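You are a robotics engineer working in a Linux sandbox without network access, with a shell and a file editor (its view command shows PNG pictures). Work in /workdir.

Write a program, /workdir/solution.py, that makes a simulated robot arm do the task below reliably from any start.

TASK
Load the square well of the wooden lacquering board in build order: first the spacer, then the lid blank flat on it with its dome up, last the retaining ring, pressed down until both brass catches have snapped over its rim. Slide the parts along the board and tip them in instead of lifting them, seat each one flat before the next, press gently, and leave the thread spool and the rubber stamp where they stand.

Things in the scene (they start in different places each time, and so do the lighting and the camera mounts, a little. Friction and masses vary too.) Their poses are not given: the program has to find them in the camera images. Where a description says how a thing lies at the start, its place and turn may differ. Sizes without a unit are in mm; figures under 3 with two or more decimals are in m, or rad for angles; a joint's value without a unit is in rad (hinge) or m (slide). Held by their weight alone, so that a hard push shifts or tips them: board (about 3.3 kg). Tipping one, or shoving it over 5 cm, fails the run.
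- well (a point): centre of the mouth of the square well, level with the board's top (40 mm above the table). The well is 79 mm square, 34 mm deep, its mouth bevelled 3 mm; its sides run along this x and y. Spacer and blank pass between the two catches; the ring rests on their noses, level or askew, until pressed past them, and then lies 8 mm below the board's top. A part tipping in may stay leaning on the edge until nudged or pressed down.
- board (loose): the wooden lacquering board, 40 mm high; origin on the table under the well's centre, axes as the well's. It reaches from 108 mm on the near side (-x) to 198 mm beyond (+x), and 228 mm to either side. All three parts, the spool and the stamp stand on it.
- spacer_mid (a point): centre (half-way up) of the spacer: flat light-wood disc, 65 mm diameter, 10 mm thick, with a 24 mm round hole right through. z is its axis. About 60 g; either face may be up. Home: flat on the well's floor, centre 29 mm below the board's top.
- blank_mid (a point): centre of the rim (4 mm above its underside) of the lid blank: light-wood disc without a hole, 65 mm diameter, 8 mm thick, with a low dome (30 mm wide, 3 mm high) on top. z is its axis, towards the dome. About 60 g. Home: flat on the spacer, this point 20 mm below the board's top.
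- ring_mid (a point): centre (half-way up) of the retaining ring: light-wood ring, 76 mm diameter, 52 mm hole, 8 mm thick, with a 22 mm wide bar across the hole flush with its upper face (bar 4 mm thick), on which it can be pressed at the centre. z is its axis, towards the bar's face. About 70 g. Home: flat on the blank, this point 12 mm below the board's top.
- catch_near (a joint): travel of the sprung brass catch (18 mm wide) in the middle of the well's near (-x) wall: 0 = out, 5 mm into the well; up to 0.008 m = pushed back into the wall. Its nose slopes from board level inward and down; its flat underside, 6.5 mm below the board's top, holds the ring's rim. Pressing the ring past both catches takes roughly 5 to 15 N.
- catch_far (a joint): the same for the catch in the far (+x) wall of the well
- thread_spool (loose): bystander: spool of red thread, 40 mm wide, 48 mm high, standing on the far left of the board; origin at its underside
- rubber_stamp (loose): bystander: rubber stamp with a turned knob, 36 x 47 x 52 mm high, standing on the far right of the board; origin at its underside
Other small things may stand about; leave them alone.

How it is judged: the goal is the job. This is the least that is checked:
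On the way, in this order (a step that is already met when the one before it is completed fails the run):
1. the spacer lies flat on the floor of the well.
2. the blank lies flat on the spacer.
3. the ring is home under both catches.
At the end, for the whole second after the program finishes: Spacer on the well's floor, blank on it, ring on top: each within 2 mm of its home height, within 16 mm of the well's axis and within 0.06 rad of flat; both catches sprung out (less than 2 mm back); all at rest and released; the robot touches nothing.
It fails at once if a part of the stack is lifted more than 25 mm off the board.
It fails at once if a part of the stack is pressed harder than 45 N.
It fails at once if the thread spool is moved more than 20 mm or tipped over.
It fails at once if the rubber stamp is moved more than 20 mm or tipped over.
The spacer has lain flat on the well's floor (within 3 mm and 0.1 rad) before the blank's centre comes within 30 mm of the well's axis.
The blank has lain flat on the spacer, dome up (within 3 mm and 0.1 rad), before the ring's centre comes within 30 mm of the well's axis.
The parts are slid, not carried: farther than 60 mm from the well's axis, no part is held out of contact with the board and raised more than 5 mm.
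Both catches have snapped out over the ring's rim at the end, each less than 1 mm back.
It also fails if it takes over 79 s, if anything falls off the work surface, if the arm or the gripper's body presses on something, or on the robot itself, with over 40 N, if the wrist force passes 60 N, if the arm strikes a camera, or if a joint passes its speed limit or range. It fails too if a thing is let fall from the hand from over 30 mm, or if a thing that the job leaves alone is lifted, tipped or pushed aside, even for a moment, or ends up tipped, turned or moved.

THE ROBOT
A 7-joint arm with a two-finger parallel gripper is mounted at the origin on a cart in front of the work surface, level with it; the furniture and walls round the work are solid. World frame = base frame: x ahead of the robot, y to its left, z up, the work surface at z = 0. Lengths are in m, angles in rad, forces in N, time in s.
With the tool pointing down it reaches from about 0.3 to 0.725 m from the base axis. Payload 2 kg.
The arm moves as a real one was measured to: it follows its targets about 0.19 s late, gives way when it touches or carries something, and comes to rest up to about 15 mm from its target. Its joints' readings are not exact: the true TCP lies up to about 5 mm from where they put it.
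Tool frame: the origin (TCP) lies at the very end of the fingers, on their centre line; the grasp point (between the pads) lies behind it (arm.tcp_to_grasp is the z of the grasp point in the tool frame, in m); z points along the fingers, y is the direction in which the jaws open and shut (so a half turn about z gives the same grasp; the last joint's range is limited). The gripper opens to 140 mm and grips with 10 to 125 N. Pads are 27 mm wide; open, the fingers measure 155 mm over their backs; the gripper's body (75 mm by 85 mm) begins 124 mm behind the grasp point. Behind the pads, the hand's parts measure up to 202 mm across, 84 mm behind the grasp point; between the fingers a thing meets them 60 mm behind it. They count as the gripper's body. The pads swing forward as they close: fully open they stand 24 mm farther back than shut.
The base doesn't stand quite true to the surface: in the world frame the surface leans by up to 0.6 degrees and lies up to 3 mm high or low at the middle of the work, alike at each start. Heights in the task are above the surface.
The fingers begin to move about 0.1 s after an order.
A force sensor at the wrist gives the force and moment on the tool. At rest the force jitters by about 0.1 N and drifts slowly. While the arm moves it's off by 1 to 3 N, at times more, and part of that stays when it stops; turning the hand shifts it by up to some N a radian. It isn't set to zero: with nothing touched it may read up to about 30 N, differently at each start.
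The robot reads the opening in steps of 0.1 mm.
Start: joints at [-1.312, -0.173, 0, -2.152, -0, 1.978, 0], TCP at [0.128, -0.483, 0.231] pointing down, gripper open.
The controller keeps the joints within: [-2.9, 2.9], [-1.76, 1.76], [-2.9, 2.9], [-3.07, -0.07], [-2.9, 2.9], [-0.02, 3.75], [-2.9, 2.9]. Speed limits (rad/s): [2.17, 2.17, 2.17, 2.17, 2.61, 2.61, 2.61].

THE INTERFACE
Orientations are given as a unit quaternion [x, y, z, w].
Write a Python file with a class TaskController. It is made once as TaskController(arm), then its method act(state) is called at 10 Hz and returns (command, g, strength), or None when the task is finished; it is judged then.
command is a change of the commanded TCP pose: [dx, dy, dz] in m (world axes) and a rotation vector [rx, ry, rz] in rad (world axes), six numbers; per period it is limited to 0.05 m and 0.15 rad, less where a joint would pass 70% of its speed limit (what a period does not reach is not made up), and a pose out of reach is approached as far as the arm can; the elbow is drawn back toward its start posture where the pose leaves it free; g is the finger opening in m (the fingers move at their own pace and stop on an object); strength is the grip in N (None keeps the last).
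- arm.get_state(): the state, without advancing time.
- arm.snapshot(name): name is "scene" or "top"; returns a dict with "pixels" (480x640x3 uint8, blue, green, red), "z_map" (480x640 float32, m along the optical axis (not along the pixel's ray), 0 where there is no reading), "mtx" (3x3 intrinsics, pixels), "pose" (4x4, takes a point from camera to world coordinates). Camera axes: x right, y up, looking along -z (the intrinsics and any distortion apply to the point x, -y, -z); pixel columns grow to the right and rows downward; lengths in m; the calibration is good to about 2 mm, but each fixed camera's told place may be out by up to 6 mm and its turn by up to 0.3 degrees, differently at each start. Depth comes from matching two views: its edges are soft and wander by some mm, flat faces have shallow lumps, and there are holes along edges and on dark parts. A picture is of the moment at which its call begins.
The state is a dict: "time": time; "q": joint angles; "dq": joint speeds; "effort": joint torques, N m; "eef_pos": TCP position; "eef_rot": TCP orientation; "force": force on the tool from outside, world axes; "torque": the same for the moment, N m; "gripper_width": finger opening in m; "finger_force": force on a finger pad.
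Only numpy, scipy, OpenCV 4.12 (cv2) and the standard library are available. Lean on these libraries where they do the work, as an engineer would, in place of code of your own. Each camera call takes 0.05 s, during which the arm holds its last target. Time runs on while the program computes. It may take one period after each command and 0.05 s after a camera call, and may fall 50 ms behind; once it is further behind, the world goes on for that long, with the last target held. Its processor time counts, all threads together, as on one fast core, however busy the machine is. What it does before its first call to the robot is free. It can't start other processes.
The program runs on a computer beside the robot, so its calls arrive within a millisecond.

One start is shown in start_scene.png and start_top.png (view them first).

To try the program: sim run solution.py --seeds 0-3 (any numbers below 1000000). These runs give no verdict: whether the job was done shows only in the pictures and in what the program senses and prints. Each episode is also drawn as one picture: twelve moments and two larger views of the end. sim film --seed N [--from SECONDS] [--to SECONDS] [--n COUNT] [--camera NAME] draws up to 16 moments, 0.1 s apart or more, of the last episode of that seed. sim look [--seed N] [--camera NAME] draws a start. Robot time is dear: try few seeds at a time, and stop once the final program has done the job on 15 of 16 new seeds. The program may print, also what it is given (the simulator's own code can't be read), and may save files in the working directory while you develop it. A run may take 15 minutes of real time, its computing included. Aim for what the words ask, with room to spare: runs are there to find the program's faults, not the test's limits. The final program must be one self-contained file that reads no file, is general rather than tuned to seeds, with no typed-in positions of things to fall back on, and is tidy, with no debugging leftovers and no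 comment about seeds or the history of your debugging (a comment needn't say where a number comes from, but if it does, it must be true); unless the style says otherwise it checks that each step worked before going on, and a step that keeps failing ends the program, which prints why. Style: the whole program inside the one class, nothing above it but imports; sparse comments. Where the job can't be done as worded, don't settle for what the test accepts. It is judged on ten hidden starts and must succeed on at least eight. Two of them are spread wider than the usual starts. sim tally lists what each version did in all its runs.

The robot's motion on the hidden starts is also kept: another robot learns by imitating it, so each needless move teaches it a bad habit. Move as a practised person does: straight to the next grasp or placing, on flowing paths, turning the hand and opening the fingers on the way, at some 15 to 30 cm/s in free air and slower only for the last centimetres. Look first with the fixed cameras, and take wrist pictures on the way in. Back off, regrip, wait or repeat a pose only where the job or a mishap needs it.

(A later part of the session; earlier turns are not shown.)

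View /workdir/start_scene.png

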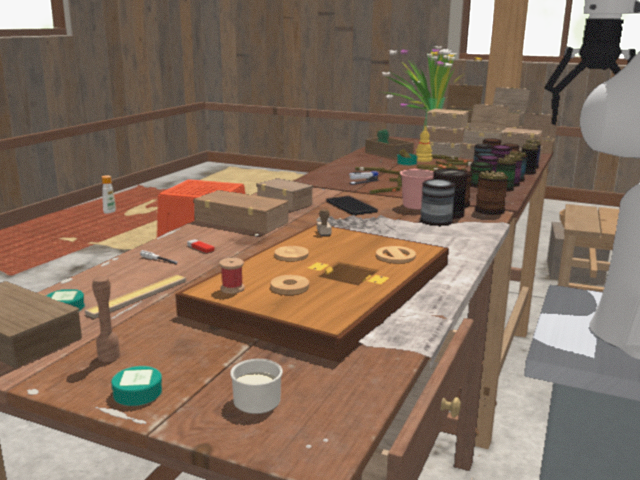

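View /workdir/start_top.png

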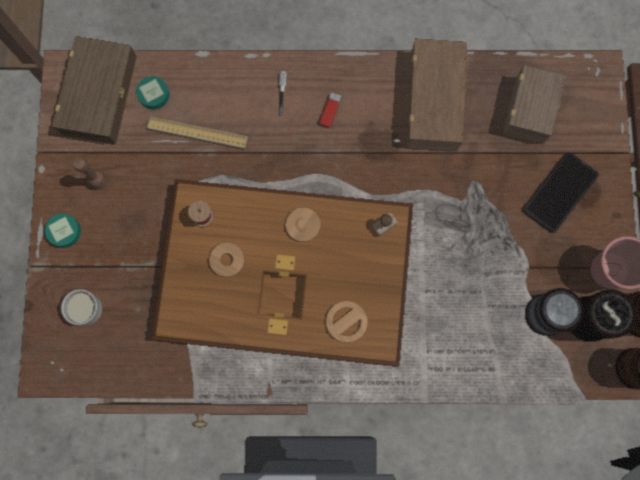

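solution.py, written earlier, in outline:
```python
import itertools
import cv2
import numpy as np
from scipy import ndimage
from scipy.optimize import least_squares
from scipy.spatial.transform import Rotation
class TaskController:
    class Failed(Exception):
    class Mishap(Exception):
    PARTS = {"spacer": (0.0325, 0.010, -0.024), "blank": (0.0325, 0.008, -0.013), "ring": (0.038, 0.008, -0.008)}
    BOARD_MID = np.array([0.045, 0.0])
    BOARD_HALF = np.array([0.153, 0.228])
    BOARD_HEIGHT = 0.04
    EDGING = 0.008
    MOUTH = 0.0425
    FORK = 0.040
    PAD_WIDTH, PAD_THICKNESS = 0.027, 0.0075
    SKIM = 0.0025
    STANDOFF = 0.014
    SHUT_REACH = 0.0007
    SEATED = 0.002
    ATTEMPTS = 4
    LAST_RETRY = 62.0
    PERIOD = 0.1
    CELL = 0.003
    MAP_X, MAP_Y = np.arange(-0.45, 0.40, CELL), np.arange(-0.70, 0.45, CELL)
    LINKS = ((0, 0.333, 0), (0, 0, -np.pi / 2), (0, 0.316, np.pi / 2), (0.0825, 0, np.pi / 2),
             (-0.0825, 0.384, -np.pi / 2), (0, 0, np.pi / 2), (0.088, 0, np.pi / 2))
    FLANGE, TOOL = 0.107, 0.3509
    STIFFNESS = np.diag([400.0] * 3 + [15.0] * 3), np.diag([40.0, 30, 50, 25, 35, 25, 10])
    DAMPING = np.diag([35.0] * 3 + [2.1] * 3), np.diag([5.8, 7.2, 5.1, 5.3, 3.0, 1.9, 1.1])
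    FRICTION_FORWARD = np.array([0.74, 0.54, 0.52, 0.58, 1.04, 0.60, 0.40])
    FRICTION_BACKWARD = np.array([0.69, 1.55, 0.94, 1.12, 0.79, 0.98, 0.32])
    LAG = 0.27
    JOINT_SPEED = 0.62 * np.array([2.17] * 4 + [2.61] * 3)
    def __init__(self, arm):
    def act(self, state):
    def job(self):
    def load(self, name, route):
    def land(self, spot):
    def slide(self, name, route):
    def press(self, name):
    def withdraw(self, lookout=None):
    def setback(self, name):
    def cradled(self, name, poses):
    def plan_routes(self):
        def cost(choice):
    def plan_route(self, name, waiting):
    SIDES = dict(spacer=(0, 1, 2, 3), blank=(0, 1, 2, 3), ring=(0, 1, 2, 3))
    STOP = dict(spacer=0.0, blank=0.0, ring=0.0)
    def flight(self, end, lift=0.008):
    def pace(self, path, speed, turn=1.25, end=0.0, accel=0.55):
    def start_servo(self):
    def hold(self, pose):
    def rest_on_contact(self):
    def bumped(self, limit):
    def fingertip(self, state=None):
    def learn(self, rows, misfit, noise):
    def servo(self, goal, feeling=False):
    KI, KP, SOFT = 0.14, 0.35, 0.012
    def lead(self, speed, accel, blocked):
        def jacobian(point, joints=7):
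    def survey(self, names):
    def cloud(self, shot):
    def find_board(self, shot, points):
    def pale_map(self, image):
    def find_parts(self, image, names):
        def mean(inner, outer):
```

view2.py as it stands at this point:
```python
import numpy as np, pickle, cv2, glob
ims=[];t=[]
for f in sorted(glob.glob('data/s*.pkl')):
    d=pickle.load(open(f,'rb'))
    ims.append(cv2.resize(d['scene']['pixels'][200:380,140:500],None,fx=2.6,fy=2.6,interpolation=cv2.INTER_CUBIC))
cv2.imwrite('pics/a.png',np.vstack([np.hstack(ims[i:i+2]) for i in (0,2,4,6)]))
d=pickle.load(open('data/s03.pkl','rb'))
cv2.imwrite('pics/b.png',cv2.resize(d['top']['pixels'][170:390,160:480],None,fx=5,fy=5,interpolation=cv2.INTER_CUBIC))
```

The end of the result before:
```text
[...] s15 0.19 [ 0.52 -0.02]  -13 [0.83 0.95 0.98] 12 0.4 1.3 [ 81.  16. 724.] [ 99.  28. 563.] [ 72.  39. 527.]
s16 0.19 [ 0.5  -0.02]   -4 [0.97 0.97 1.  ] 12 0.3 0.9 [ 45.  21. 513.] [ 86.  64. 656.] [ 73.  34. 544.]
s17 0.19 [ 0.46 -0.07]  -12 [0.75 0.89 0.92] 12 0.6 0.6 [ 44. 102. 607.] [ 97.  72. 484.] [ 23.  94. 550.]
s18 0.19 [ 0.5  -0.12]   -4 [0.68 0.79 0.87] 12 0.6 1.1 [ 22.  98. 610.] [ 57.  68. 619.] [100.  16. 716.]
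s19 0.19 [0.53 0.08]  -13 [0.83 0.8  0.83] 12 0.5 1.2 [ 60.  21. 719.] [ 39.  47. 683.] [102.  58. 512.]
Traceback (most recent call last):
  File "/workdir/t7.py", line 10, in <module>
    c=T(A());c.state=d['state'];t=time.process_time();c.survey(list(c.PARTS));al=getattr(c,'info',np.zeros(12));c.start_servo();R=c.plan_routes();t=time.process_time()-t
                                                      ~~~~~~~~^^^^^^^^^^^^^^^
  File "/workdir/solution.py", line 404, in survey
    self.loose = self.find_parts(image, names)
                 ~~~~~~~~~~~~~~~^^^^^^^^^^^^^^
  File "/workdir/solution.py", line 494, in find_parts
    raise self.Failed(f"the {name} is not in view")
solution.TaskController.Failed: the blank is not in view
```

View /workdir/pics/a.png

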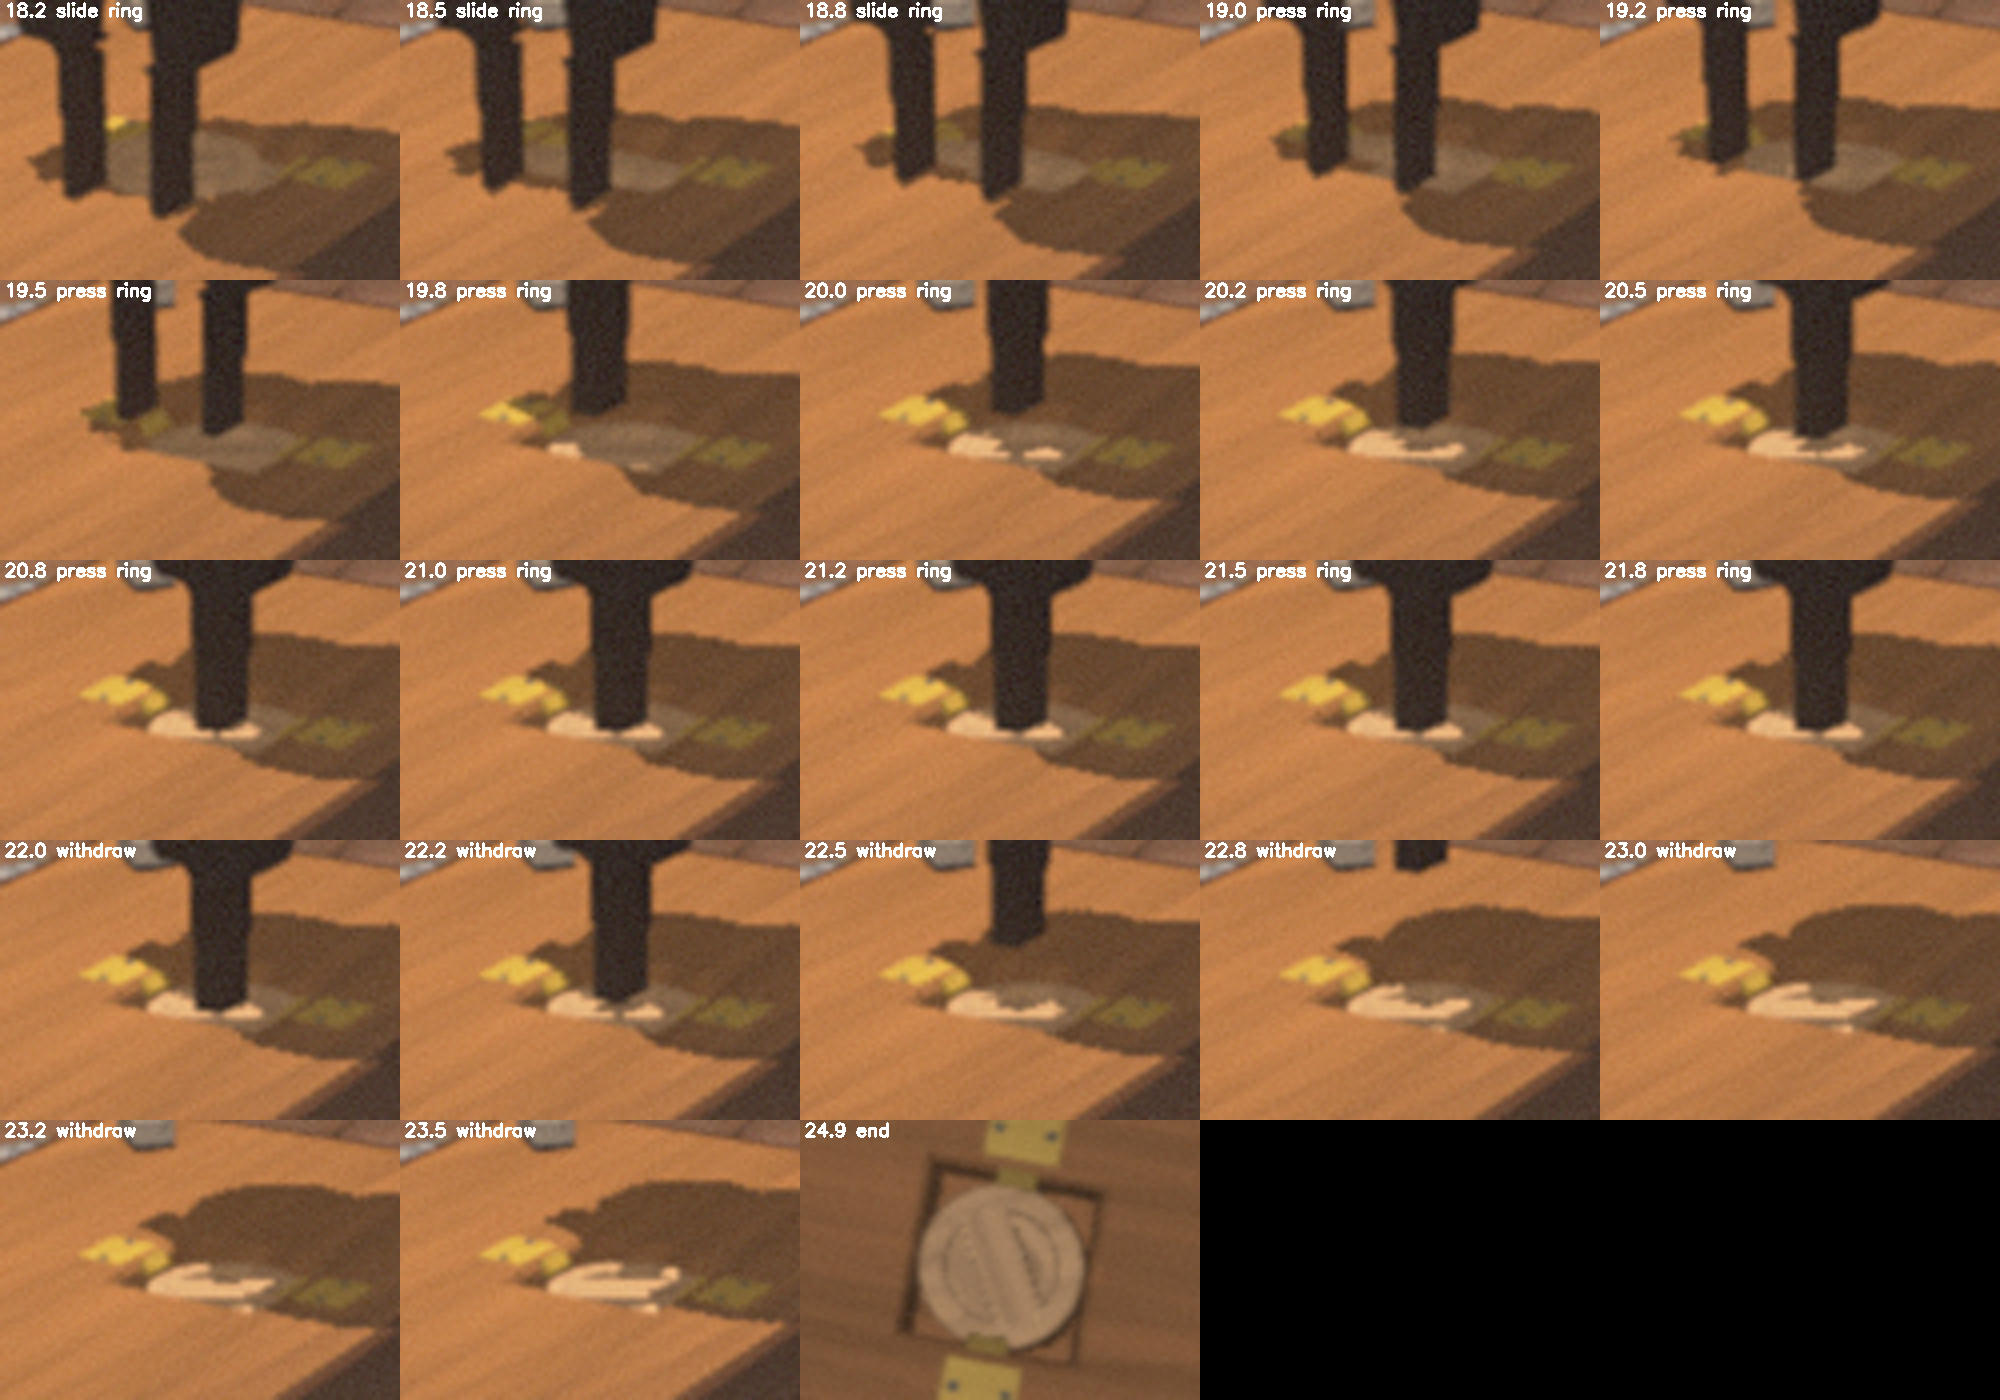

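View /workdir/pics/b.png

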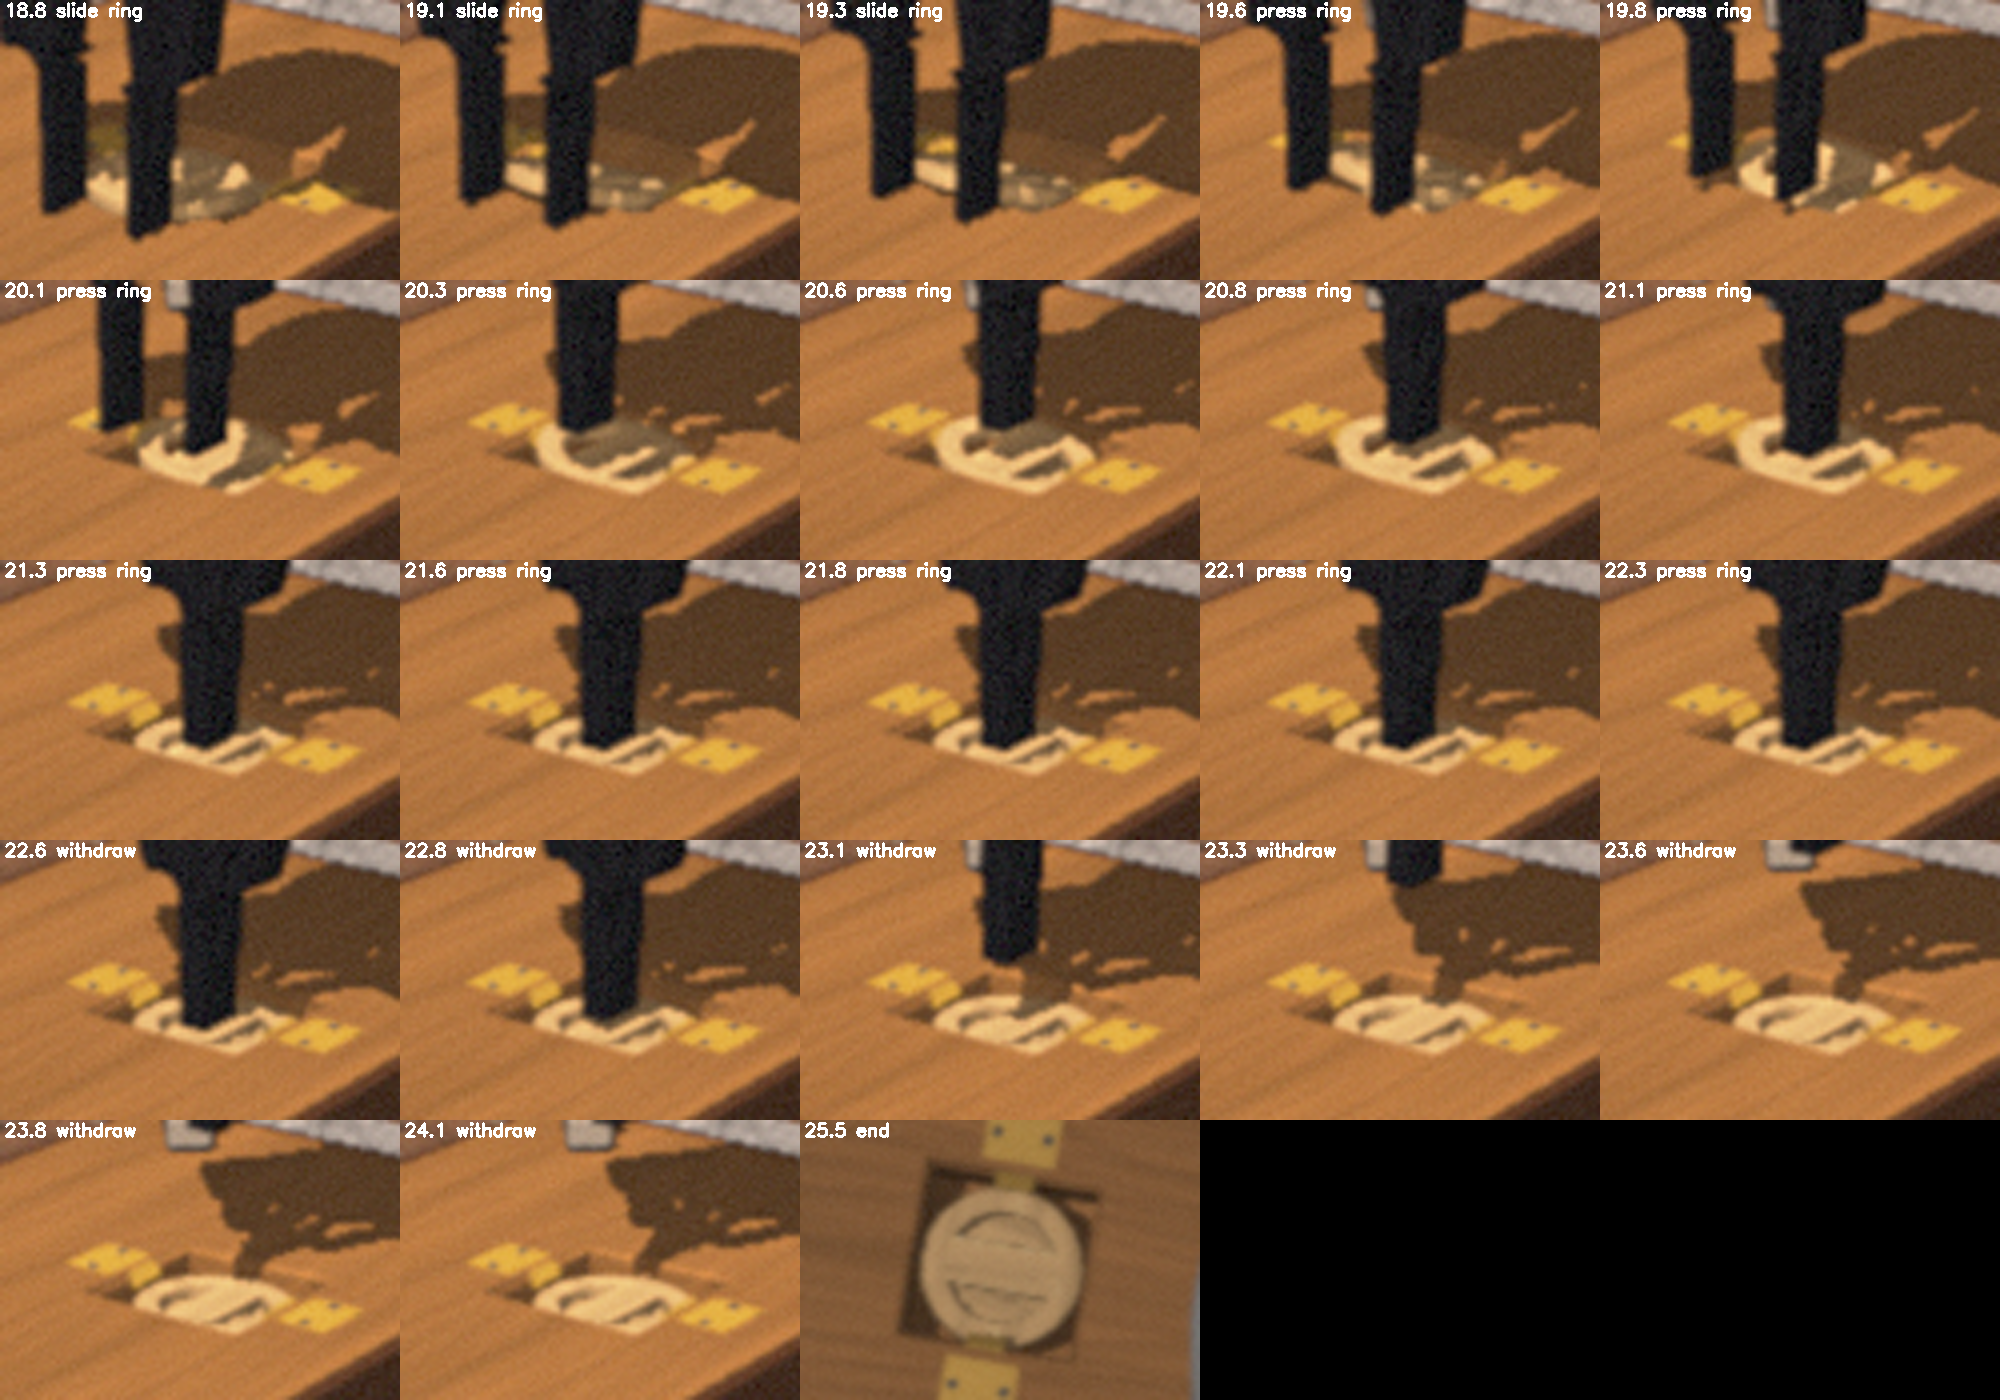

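```bash
cd /workdir; cat > t8.py <<'E'
import pickle,numpy as np,cv2,glob
from solution import TaskController as T
np.set_printoptions(precision=2,suppress=True,linewidth=200)
ims=[]
for f in sorted(glob.glob('data/s*.pkl')):
    d=pickle.load(open(f,'rb'));c=T(None);top=d['top'];B=c.find_board(top,c.cloud(top));cam=top['mtx'],np.linalg.inv(B)@top['pose']
    xy=c.grid(np.arange(.19,-.1,-.002),np.arange(.22,-.22,-.002));im=c.sample(top['pixels'],c.project(cam,c.at_height(xy,.005)))
    v=cv2.GaussianBlur(im.astype('f'),(0,0),1).reshape(-1,3);w=np.median(v,0);p=np.median(v[v[:,0]>np.percentile(v[:,0],94)],0)
    print(f[5:8],w,p,p/w, np.percentile(v[:,0],[10,80])/w[0])
    cv2.putText(im,f[5:8],(3,15),0,.5,(0,255,255),1);ims.append(im)
cv2.imwrite('pics/a.png',np.vstack([np.hstack(ims[i:i+8]) for i in range(0,40,8)]))
E
python3 t8.py
```

View /workdir/pics/a.png

```text
s00 [ 49.69  80.11 123.88] [ 84.22 126.1  159.97] [1.69 1.57 1.29] [0.92 1.04]
s01 [ 53.98  87.03 126.12] [ 90.83 129.69 163.29] [1.68 1.49 1.29] [0.92 1.05]
s02 [ 55.53  84.82 123.57] [ 90.22 121.27 154.86] [1.62 1.43 1.25] [0.94 1.05]
s03 [ 53.33  81.67 116.86] [ 95.69 129.51 160.24] [1.79 1.59 1.37] [0.94 1.05]
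s04 [ 49.48  81.63 122.29] [ 90.55 129.09 146.16] [1.83 1.58 1.2 ] [0.92 1.05]
s05 [ 60.91  93.59 132.32] [ 95.56 130.14 144.91] [1.57 1.39 1.1 ] [0.93 1.04]
s06 [ 58.5   91.87 134.28] [ 95.72 134.15 148.83] [1.64 1.46 1.11] [0.94 1.05]
s07 [ 50.1   78.42 114.97] [ 87.86 121.44 151.72] [1.75 1.55 1.32] [0.92 1.05]
s08 [ 51.94  81.8  118.32] [ 93.15 129.13 164.97] [1.79 1.58 1.39] [0.9  1.05]
s09 [ 56.81  87.17 130.21] [ 87.23 123.99 159.88] [1.54 1.42 1.23] [0.92 1.08]
s10 [ 52.6   85.95 125.53] [ 88.11 122.35 155.6 ] [1.68 1.42 1.24] [0.91 1.05]
s11 [ 51.73  85.67 130.83] [ 90.73 132.8  149.73] [1.75 1.55 1.14] [0.93 1.05]
s12 [ 52.09  81.38 119.47] [ 87.43 121.53 151.51] [1.68 1.49 1.27] [0.92 1.06]
s13 [ 54.97  85.12 123.93] [ 91.55 124.94 154.95] [1.67 1.47 1.25] [0.92 1.06]
s14 [ 50.43  78.47 112.7 ] [ 82.81 116.89 144.89] [1.64 1.49 1.29] [0.94 1.09]
s15 [ 59.69  92.67 135.43] [ 92.09 127.37 150.1 ] [1.54 1.37 1.11] [0.92 1.06]
s16 [ 49.1   78.88 116.39] [ 82.41 121.42 157.3 ] [1.68 1.54 1.35] [0.93 1.06]
s17 [ 53.81  86.23 125.11] [ 81.56 115.11 139.53] [1.52 1.34 1.12] [0.93 1.06]
s18 [ 59.47  93.71 138.53] [ 88.22 126.13 151.13] [1.48 1.35 1.09] [0.91 1.05]
s19 [ 54.22  86.8  127.82] [ 80.58 111.65 143.16] [1.49 1.29 1.12] [0.93 1.05]
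s20 [ 54.38  81.27 118.57] [ 85.71 117.82 145.02] [1.58 1.45 1.22] [0.64 1.08]
s21 [ 55.96  85.49 124.61] [ 82.84 112.21 142.8 ] [1.48 1.31 1.15] [0.92 1.06]
s22 [ 56.2   88.04 135.38] [100.93 140.54 157.09] [1.8  1.6  1.16] [0.92 1.05]
s23 [ 48.77  79.26 116.72] [ 80.   116.48 144.61] [1.64 1.47 1.24] [0.86 1.06]
s24 [ 56.9   89.9  129.53] [ 88.86 126.25 137.92] [1.56 1.4  1.06] [0.93 1.05]
s25 [ 54.88  83.72 120.36] [ 95.58 131.17 168.47] [1.74 1.57 1.4 ] [0.9  1.05]
s26 [ 56.71  89.14 124.7 ] [ 88.1  122.29 149.94] [1.55 1.37 1.2 ] [0.94 1.04]
s27 [ 55.99  86.72 127.92] [ 85.05 118.95 146.65] [1.52 1.37 1.15] [0.9  1.05]
s28 [ 54.61  86.95 126.75] [ 84.43 117.65 150.29] [1.55 1.35 1.19] [0.94 1.04]
s29 [ 55.73  85.76 122.9 ] [ 88.77 121.5  145.67] [1.59 1.42 1.19] [0.92 1.05]
s30 [ 58.04  87.05 127.83] [ 82.49 114.98 140.87] [1.42 1.32 1.1 ] [0.92 1.05]
s31 [ 53.13  82.89 120.96] [ 91.99 134.42 159.27] [1.73 1.62 1.32] [0.92 1.05]
s32 [ 58.82  91.29 130.26] [ 92.23 125.26 150.97] [1.57 1.37 1.16] [0.9  1.06]
s33 [ 56.93  88.51 127.58] [ 92.71 125.34 142.84] [1.63 1.42 1.12] [0.93 1.05]
s34 [ 56.47  90.32 136.21] [ 87.23 126.89 150.04] [1.54 1.4  1.1 ] [0.92 1.05]
s35 [ 55.97  86.96 126.4 ] [ 79.14 110.63 136.25] [1.41 1.27 1.08] [0.93 1.08]
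s36 [ 59.15  90.88 134.28] [ 91.67 128.48 150.02] [1.55 1.41 1.12] [0.93 1.04]
s37 [ 54.29  89.5  125.39] [ 89.42 127.74 151.3 ] [1.65 1.43 1.21] [0.92 1.05]
s38 [ 52.23  84.83 126.06] [ 86.79 126.45 151.81] [1.66 1.49 1.2 ] [0.92 1.05]
s39 [ 58.73  92.29 137.38] [ 89.91 123.97 154.33] [1.53 1.34 1.12] [0.93 1.05]
```

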